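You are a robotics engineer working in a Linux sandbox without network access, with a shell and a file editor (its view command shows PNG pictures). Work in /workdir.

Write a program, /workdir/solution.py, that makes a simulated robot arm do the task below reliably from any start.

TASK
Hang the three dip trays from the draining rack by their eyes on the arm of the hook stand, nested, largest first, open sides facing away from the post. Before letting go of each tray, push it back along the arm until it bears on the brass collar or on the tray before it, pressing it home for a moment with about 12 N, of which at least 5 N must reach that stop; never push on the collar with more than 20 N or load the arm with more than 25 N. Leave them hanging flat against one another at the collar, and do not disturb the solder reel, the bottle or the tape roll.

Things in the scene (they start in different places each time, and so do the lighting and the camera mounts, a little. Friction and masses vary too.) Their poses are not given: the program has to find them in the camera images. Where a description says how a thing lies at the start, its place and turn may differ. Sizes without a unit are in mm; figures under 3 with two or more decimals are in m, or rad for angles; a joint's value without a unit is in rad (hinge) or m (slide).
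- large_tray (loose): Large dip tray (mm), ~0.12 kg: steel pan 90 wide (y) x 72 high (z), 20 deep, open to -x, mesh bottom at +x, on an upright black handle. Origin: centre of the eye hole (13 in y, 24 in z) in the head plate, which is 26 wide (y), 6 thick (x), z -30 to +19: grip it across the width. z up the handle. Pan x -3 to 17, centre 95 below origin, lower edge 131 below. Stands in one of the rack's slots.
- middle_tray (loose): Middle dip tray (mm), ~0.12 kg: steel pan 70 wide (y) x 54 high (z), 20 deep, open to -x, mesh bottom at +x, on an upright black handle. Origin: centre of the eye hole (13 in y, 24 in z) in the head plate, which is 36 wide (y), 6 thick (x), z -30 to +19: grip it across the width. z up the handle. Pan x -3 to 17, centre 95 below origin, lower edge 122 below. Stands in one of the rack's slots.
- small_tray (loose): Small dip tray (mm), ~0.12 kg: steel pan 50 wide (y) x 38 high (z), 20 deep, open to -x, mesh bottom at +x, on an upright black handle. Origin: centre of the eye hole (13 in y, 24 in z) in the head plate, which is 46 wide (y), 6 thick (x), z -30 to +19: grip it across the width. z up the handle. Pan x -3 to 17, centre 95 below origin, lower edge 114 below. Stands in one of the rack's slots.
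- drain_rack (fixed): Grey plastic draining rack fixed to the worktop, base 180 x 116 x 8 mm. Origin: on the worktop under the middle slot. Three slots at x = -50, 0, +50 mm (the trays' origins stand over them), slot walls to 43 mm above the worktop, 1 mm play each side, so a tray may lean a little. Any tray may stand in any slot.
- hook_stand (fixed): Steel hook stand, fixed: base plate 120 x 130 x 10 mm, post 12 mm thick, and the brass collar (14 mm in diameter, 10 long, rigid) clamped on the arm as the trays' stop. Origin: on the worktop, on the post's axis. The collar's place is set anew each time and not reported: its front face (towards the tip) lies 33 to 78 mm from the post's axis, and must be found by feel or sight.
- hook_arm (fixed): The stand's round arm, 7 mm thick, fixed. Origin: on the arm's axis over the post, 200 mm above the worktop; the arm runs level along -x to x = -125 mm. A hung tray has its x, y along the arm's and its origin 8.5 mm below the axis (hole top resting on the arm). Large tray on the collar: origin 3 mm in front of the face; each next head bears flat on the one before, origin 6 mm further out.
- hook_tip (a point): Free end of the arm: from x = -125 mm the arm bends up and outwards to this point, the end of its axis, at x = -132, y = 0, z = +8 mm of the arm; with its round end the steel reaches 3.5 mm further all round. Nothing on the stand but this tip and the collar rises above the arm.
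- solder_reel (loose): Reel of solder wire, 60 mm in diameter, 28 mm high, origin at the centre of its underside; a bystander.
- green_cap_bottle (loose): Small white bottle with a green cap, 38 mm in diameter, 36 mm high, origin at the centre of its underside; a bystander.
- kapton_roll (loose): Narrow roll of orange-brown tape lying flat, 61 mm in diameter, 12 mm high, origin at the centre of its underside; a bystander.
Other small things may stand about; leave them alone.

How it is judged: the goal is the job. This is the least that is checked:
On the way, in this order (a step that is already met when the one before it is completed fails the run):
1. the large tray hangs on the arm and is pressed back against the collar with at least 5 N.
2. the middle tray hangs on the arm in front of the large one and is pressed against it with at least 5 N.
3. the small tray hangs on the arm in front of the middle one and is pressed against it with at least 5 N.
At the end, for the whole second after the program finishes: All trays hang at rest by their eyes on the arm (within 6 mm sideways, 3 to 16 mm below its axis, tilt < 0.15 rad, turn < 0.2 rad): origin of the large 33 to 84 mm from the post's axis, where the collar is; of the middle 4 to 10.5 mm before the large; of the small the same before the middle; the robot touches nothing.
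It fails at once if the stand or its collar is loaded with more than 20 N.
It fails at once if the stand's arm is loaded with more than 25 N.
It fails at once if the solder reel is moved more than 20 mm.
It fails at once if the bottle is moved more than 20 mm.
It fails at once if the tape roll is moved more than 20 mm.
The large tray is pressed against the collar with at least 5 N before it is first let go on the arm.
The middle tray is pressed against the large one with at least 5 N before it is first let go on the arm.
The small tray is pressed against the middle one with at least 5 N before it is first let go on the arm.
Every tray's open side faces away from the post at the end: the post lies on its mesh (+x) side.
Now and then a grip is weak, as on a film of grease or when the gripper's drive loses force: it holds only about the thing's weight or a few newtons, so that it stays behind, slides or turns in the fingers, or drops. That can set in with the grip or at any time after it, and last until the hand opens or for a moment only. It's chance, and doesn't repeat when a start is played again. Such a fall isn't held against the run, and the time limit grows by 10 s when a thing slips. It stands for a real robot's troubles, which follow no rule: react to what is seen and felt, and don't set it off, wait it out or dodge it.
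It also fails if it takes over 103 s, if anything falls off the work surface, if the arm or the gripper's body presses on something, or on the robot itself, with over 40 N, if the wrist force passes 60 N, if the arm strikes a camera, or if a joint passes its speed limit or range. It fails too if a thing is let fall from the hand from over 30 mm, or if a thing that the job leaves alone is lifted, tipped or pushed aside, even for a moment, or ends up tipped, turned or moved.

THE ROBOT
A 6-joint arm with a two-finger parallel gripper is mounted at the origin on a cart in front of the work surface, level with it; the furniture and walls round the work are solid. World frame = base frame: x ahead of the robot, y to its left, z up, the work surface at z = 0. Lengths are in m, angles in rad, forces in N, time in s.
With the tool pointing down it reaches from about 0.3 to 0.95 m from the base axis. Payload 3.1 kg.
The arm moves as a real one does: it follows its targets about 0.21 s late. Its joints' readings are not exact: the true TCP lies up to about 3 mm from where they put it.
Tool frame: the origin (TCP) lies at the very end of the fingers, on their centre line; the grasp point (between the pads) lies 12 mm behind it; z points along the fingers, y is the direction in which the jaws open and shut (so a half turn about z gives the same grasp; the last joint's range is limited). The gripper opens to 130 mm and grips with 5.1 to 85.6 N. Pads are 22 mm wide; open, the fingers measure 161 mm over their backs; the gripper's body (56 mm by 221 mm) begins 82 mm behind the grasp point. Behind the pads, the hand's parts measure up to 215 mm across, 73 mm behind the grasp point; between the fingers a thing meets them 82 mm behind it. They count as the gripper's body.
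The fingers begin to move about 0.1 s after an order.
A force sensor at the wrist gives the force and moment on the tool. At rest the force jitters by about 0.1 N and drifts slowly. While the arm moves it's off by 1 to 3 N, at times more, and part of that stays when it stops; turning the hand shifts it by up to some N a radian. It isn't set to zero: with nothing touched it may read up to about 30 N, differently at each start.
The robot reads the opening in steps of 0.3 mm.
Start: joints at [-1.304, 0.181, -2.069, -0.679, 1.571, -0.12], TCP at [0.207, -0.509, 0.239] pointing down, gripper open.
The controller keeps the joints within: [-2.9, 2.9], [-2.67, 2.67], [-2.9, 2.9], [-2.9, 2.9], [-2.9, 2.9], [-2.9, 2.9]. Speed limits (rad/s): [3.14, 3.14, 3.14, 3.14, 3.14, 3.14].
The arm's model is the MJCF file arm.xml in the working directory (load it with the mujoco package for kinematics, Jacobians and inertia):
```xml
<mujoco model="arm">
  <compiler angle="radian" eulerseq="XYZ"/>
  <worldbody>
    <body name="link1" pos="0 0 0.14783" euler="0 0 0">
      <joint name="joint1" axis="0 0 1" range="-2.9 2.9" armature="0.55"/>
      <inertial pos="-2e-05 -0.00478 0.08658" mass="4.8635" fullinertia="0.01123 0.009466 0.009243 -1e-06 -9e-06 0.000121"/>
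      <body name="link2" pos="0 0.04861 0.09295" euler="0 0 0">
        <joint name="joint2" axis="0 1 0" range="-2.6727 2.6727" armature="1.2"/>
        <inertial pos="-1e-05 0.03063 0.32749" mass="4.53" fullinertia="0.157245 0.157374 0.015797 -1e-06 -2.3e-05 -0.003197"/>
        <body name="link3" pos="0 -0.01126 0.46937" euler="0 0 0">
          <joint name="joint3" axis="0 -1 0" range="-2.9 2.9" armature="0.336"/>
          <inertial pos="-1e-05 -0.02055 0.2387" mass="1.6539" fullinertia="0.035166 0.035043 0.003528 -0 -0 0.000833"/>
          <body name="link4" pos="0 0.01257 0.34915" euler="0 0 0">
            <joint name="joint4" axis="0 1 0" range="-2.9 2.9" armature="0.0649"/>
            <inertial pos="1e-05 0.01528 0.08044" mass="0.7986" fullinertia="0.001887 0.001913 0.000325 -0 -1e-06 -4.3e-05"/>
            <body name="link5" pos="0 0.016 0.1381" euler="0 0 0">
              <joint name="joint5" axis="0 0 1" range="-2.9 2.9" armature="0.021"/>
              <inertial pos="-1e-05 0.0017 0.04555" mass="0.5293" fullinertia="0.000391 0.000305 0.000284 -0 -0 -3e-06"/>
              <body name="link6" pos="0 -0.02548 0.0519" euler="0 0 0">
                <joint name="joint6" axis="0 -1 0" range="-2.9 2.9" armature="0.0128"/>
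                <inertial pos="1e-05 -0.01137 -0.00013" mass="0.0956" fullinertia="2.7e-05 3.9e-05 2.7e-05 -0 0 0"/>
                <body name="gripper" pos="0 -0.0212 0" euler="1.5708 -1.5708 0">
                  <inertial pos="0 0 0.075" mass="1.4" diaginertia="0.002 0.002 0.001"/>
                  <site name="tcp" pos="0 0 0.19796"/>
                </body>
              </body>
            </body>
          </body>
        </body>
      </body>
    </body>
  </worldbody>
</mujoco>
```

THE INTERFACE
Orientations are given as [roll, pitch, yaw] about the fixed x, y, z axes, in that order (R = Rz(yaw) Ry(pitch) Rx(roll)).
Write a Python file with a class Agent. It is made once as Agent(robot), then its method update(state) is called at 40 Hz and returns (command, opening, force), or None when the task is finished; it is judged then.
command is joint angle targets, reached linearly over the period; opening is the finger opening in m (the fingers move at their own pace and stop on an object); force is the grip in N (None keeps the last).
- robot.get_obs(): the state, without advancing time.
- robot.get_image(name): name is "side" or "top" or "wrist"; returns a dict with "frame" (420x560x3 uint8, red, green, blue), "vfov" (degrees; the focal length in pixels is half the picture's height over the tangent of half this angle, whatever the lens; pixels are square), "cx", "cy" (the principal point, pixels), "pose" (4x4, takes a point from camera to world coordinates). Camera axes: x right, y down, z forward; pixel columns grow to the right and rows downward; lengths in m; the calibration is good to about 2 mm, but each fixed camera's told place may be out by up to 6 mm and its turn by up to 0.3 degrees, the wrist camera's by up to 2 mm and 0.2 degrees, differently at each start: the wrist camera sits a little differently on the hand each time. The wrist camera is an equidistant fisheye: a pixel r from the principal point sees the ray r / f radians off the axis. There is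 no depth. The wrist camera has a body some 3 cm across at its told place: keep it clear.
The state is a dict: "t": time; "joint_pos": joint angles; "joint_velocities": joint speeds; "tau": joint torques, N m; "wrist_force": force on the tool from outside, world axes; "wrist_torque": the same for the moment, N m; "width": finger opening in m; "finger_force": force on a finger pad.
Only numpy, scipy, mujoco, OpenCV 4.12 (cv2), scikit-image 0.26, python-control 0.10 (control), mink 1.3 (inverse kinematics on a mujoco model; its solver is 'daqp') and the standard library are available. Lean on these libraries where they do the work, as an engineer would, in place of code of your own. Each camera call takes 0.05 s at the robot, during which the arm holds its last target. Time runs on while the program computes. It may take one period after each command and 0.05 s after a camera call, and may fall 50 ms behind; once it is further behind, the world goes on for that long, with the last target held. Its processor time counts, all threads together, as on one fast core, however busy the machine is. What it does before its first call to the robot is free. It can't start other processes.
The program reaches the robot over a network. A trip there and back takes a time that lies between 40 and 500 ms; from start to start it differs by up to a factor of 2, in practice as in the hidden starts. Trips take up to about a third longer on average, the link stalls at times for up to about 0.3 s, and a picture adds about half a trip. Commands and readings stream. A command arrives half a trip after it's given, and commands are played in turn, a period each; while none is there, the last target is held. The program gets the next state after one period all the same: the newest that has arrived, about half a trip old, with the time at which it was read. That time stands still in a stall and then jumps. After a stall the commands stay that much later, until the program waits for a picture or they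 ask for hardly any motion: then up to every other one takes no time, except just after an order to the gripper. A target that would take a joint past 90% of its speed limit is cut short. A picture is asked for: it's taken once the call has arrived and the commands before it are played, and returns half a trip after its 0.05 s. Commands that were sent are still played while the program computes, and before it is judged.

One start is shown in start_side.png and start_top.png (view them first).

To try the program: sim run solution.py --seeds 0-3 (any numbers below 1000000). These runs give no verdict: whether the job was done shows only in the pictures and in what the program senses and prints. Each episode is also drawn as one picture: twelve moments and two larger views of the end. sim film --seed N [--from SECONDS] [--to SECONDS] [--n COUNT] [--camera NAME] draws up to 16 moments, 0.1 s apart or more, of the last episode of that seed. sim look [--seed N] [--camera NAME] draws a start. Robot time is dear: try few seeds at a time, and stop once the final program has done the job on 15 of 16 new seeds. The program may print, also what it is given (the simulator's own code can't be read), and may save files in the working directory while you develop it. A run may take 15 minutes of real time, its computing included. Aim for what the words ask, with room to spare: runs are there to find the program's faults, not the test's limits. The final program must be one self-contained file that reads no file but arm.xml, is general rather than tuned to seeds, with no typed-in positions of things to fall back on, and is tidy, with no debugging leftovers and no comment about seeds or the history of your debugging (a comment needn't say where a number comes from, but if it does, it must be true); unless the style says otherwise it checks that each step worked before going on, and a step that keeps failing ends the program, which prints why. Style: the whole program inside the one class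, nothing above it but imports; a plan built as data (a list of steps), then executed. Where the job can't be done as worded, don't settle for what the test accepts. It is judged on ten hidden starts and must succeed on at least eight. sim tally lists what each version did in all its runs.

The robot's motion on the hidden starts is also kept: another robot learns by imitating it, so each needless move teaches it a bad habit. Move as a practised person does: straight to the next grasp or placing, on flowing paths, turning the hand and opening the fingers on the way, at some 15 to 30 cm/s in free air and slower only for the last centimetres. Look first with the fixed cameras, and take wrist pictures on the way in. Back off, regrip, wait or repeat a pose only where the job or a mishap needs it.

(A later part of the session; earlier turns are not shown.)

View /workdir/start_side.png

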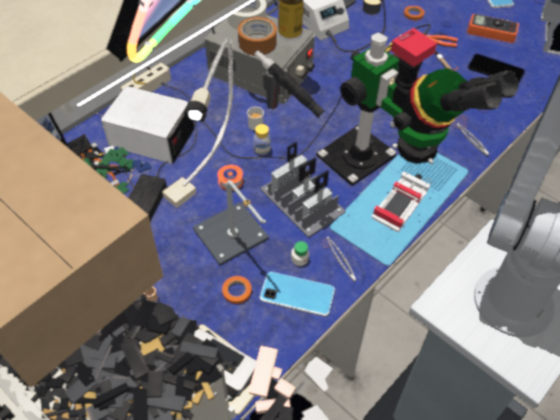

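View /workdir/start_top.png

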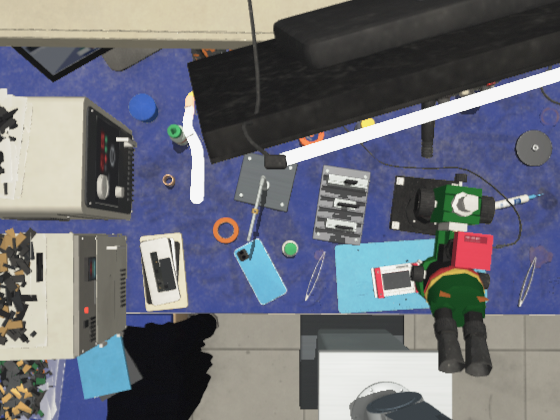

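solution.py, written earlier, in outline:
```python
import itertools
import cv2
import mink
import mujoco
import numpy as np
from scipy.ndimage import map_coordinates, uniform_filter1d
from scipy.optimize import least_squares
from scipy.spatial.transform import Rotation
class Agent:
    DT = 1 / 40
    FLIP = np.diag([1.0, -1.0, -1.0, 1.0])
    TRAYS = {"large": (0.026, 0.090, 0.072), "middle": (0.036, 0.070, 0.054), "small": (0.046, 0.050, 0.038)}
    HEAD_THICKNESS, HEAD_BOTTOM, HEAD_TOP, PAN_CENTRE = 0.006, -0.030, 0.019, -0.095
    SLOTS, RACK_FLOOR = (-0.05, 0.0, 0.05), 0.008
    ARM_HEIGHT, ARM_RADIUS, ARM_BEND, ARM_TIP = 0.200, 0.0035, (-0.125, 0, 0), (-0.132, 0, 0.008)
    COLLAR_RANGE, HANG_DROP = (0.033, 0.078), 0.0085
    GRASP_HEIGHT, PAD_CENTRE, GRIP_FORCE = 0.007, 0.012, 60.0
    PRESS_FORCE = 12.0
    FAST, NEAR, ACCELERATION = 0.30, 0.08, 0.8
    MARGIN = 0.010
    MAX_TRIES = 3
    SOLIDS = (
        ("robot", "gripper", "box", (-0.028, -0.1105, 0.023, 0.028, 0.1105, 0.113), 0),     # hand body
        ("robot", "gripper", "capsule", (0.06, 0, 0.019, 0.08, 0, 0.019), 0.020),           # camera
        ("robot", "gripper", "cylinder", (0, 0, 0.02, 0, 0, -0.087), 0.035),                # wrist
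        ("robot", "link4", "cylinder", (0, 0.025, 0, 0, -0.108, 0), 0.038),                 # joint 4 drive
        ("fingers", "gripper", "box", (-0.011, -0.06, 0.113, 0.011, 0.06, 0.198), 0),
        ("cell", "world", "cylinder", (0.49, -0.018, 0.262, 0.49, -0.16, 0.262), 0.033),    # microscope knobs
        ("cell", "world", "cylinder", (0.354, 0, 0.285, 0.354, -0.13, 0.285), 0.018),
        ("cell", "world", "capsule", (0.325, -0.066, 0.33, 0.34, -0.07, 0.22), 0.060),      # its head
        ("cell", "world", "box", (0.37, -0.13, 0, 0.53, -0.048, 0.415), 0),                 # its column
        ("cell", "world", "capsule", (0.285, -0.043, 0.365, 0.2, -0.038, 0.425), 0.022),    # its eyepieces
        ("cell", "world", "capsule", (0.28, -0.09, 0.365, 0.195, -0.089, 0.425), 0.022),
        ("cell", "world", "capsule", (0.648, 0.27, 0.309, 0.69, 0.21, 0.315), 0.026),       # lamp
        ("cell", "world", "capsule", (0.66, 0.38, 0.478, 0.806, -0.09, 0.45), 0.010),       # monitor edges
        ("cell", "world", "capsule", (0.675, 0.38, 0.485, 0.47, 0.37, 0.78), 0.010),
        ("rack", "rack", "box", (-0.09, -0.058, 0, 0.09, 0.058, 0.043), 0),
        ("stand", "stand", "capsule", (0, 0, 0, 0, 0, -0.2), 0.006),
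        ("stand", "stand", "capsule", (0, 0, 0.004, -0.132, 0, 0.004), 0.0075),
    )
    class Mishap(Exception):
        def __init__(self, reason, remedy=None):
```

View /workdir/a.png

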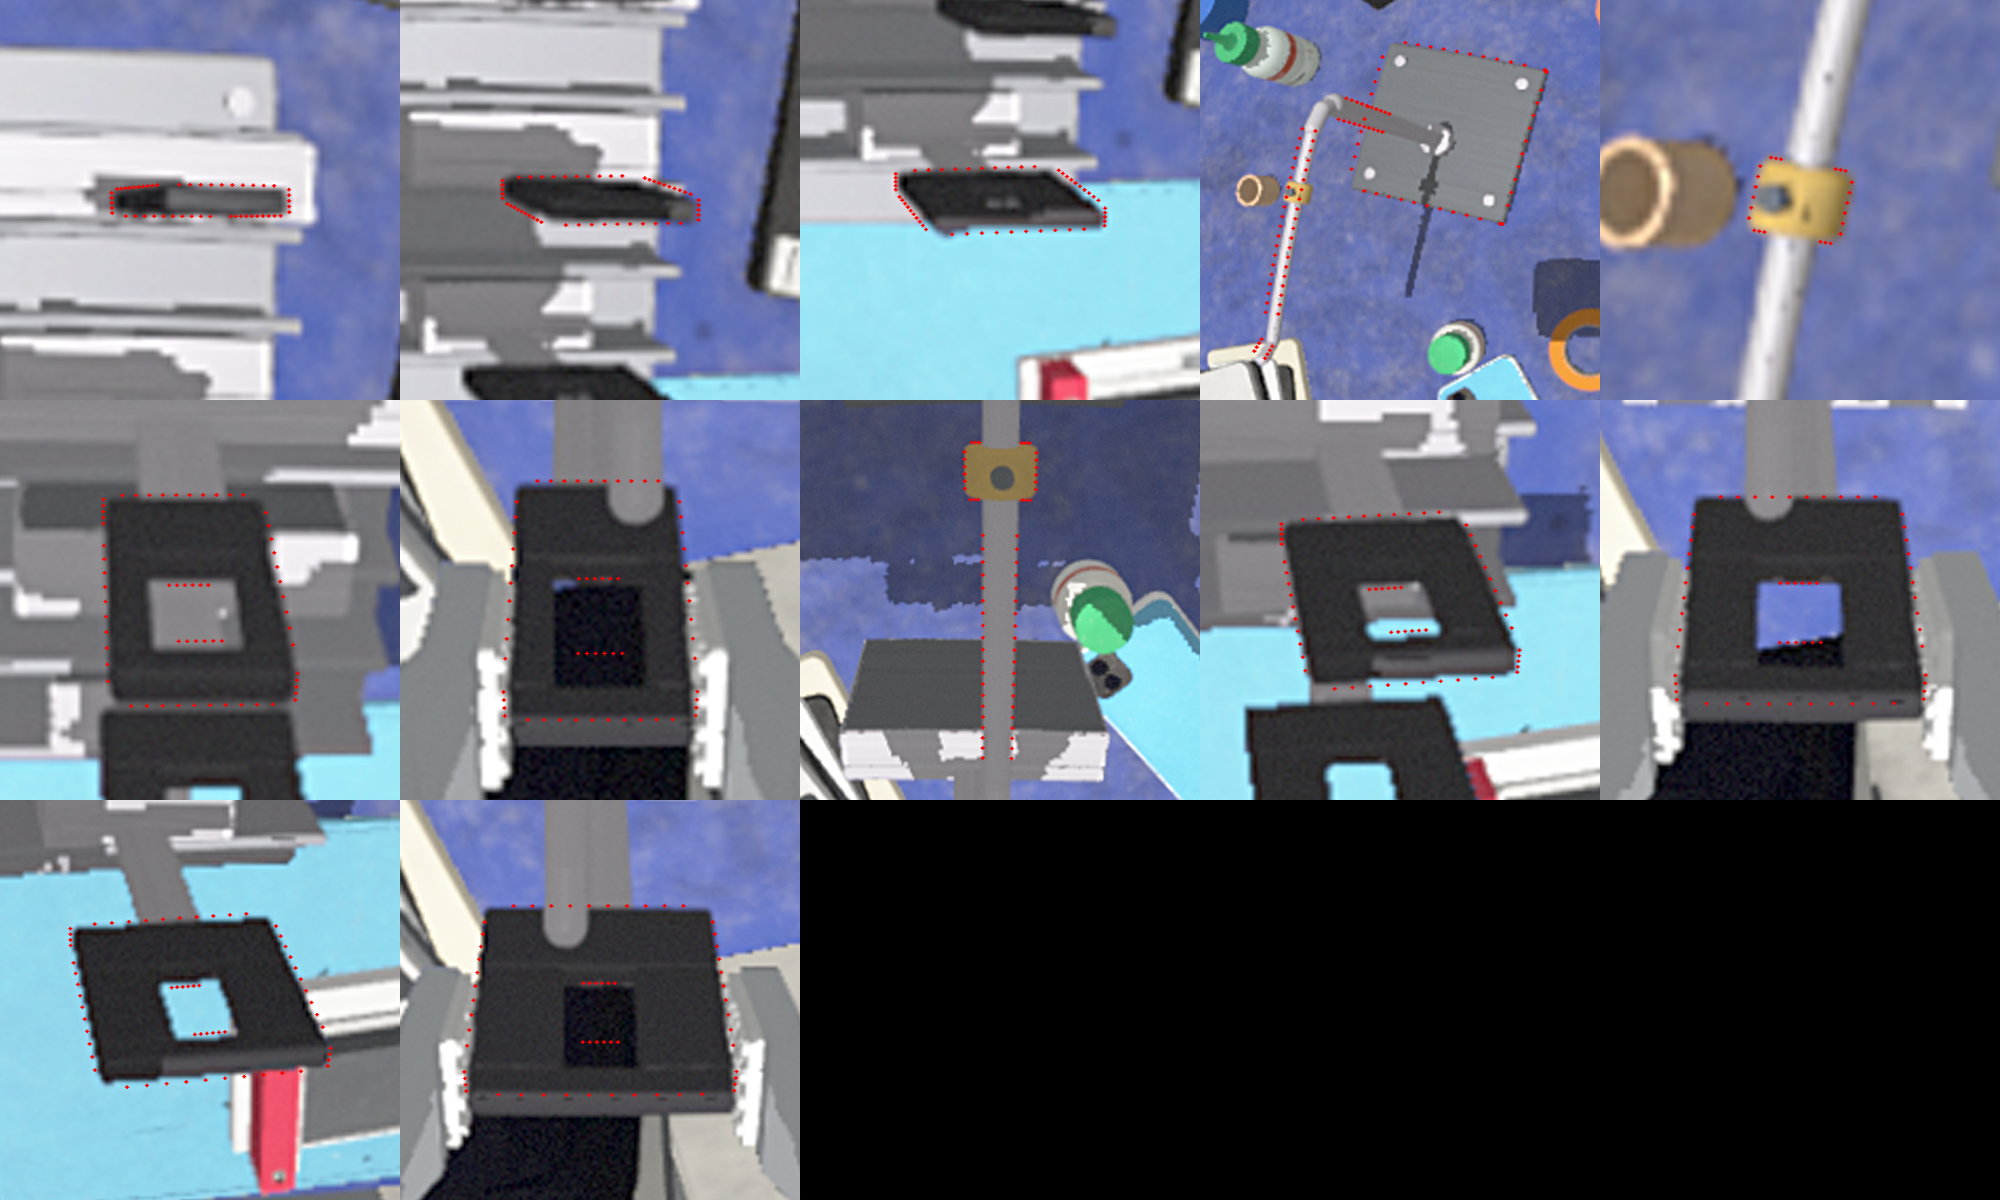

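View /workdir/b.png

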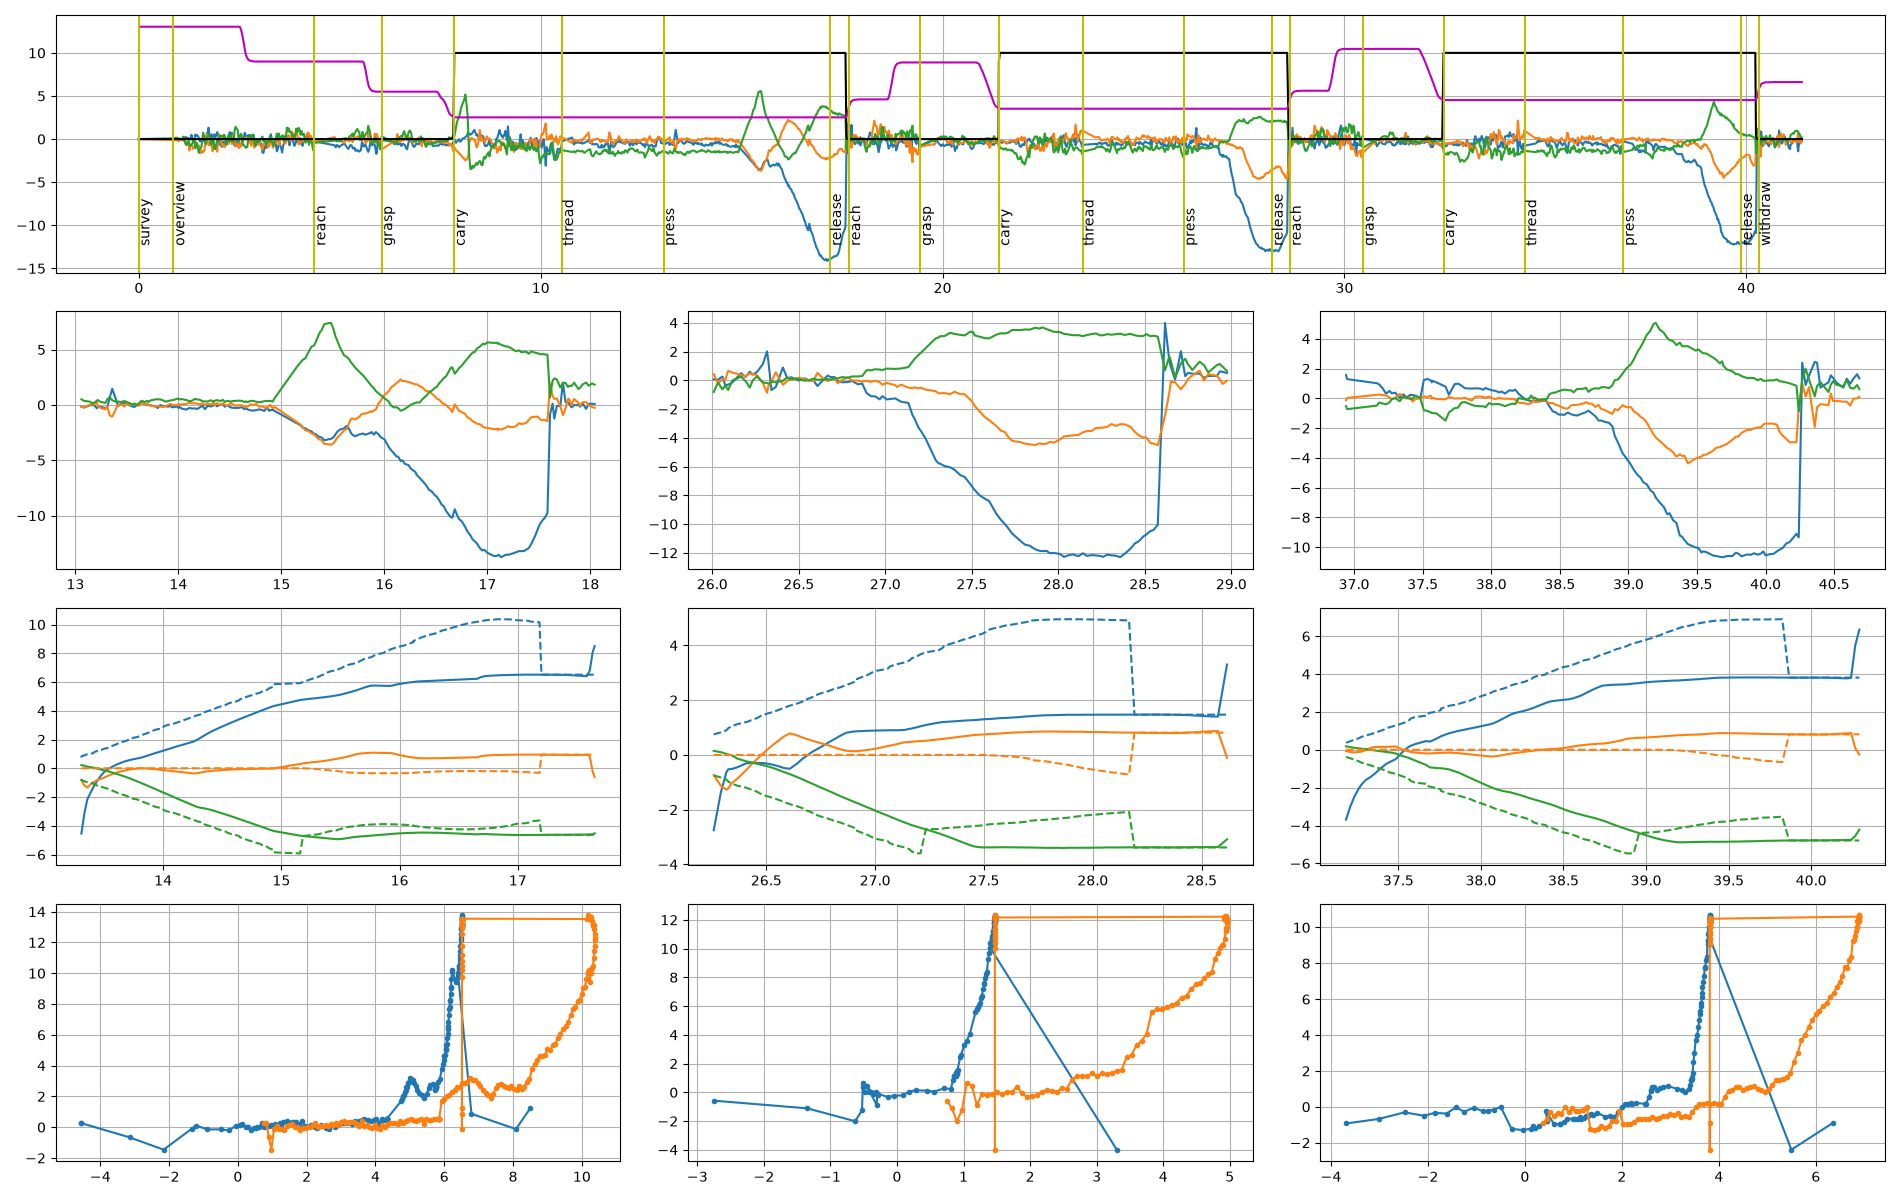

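```bash
cd /workdir; python - <<'E'
import pickle,numpy as np,mujoco
from solution import Agent
np.set_printoptions(precision=4,suppress=True,linewidth=160)
D=pickle.load(open('data/run0.pkl','rb'));l=D['log'][-1]
class R:
    def get_obs(s):return l
a=Agent(R());a.poses=D['poses'];a.held=l['held'];a.target=l['target']
print({k:a.vector(p) for k,p in a.poses.items()})
up=a.pose(z=.1)@a.target
path,_=a.round_corners([up,a.pose(*a.poses['rack'][:3,1]*.06)@up,a.on_arm(-.158,.006)],.04)
for v in path[::6]:
    c=a.clearance(a.pose(*v),True,'large')
    print(v,round(c,4),sorted((round(mujoco.mj_geomDistance(a.model,a.config.data,x,y,.03,None),4),a.model.geom(x).name,a.model.geom(y).name) for m,o in[('robot','cell')]+[('large',n) for n in('cell','rack','stand','middle','small')] for x in a.groups[m] for y in a.groups[o])[:2])
for sd in(3,9):
  D=pickle.load(open(f'data/run{sd}.pkl','rb'));S=D['poses']['stand']
  for im in D['ims']:
    if im['cur']=='carry':
        f,q=a.fit(im,S,lambda eye:[('steel',a.rod_outline((-.07,0,0),a.ARM_BEND,.0035,eye,20))],(0,.005,0,0,0,0),(0,.005,0,0,0,0));print(sd,a.vector(np.linalg.inv(S)@f),q,(np.linalg.inv(S)@im['pose'])[:3,3])
E
```

```text
{'rack': array([ 0.5022,  0.0834,  0.    , -0.3   ,  0.    ,  0.    ]), 'stand': array([ 0.5701,  0.2391,  0.2   , -0.2483,  0.    ,  0.    ]), 'large': array([ 0.5073,  0.0879,  0.139 , -0.3036,  0.    ,  0.0036]), 'middle': array([ 0.4585,  0.1026,  0.13  , -0.3   ,  0.    ,  0.    ]), 'small': array([ 0.5513,  0.0644,  0.122 , -0.3   ,  0.    ,  0.    ])}
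[ 0.5097  0.1033  0.1387 -0.3032 -0.12    0.2036] -0.0351 [(-0.0351, '18', '14'), (0.0145, '0', '5')]
[ 0.5097  0.1033  0.1537 -0.3032 -0.12    0.2036] -0.0201 [(-0.0201, '18', '14'), (0.0, '18', '21')]
[ 0.5097  0.1033  0.1687 -0.3032 -0.12    0.2036] -0.0051 [(-0.0051, '18', '14'), (0.0122, '0', '5')]
[ 0.5097  0.1033  0.1837 -0.3032 -0.12    0.2036] 0.0099 [(0.0099, '18', '14'), (0.0123, '0', '5')]
[ 0.5097  0.1033  0.1987 -0.3032 -0.12    0.2036] 0.0151 [(0.0151, '0', '5'), (0.0249, '18', '14')]
[ 0.5102  0.1051  0.2162 -0.3032 -0.12    0.2036] 0.0256 [(0.0256, '0', '5'), (0.0292, '18', '21')]
[ 0.5119  0.1105  0.2287 -0.3032 -0.12    0.2036] 0.0293 [(0.0293, '18', '21'), (0.03, '0', '10')]
[ 0.5147  0.1195  0.2362 -0.3032 -0.12    0.2036] 0.0293 [(0.0293, '18', '21'), (0.03, '0', '10')]
[ 0.5185  0.132   0.2387 -0.3032 -0.12    0.2036] 0.0294 [(0.0294, '18', '21'), (0.03, '0', '10')]
[ 0.5185  0.132   0.2387 -0.3032 -0.12    0.2036] 0.0294 [(0.0294, '18', '21'), (0.03, '0', '10')]
[ 0.5185  0.132   0.2387 -0.3032 -0.12    0.2036] 0.0294 [(0.0294, '18', '21'), (0.03, '0', '10')]
[ 0.5185  0.132   0.2387 -0.3032 -0.12    0.2036] 0.0294 [(0.0294, '18', '21'), (0.03, '0', '10')]
[ 0.5185  0.132   0.2387 -0.3032 -0.12    0.2036] 0.0294 [(0.0294, '18', '21'), (0.03, '0', '10')]
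[ 0.5207  0.1463  0.2382 -0.3024 -0.1182  0.2036] 0.0256 [(0.0256, '0', '11'), (0.03, '0', '10')]
[ 0.5185  0.1605  0.2365 -0.2999 -0.1128  0.2034] 0.0235 [(0.0235, '0', '11'), (0.03, '0', '10')]
[ 0.5117  0.1747  0.2337 -0.2958 -0.1039  0.2031] 0.0271 [(0.0271, '18', '19'), (0.0299, '0', '11')]
[ 0.5005  0.1888  0.2298 -0.2901 -0.0913  0.2027] 0.0233 [(0.0233, '18', '19'), (0.03, '0', '10')]
[ 0.479   0.2112  0.2226 -0.2796 -0.0685  0.2021] 0.03 [(0.03, '0', '10'), (0.03, '0', '11')]
[ 0.4576  0.2337  0.2155 -0.2692 -0.0457  0.2014] 0.0129 [(0.0129, '17', '16'), (0.03, '0', '10')]
[ 0.4361  0.2561  0.2084 -0.2588 -0.0228  0.2007] -0.0039 [(-0.0039, '17', '16'), (0.03, '0', '10')]
[ 0.4147  0.2785  0.2012 -0.2483  0.      0.2   ] 0.0155 [(0.0155, '17', '16'), (0.03, '0', '10')]
3 [0. 0. 0. 0. 0. 0.] 0.75 [-0.0211  0.0056  0.1363]
3 [0.     0.0001 0.     0.     0.     0.    ] 0.75 [-0.0317 -0.0011  0.1503]
3 [0.     0.0001 0.     0.     0.     0.    ] 0.625 [-0.0193 -0.002   0.136 ]
9 [ 0.  0.  0. -0.  0.  0.] 0.95 [-0.0753 -0.0006  0.1796]
9 [ 0.     -0.0002  0.     -0.      0.      0.    ] 0.95 [-0.0811  0.0005  0.1797]
9 [-0.     -0.0002  0.     -0.      0.      0.    ] 0.95 [-0.0815  0.0008  0.1803]
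```

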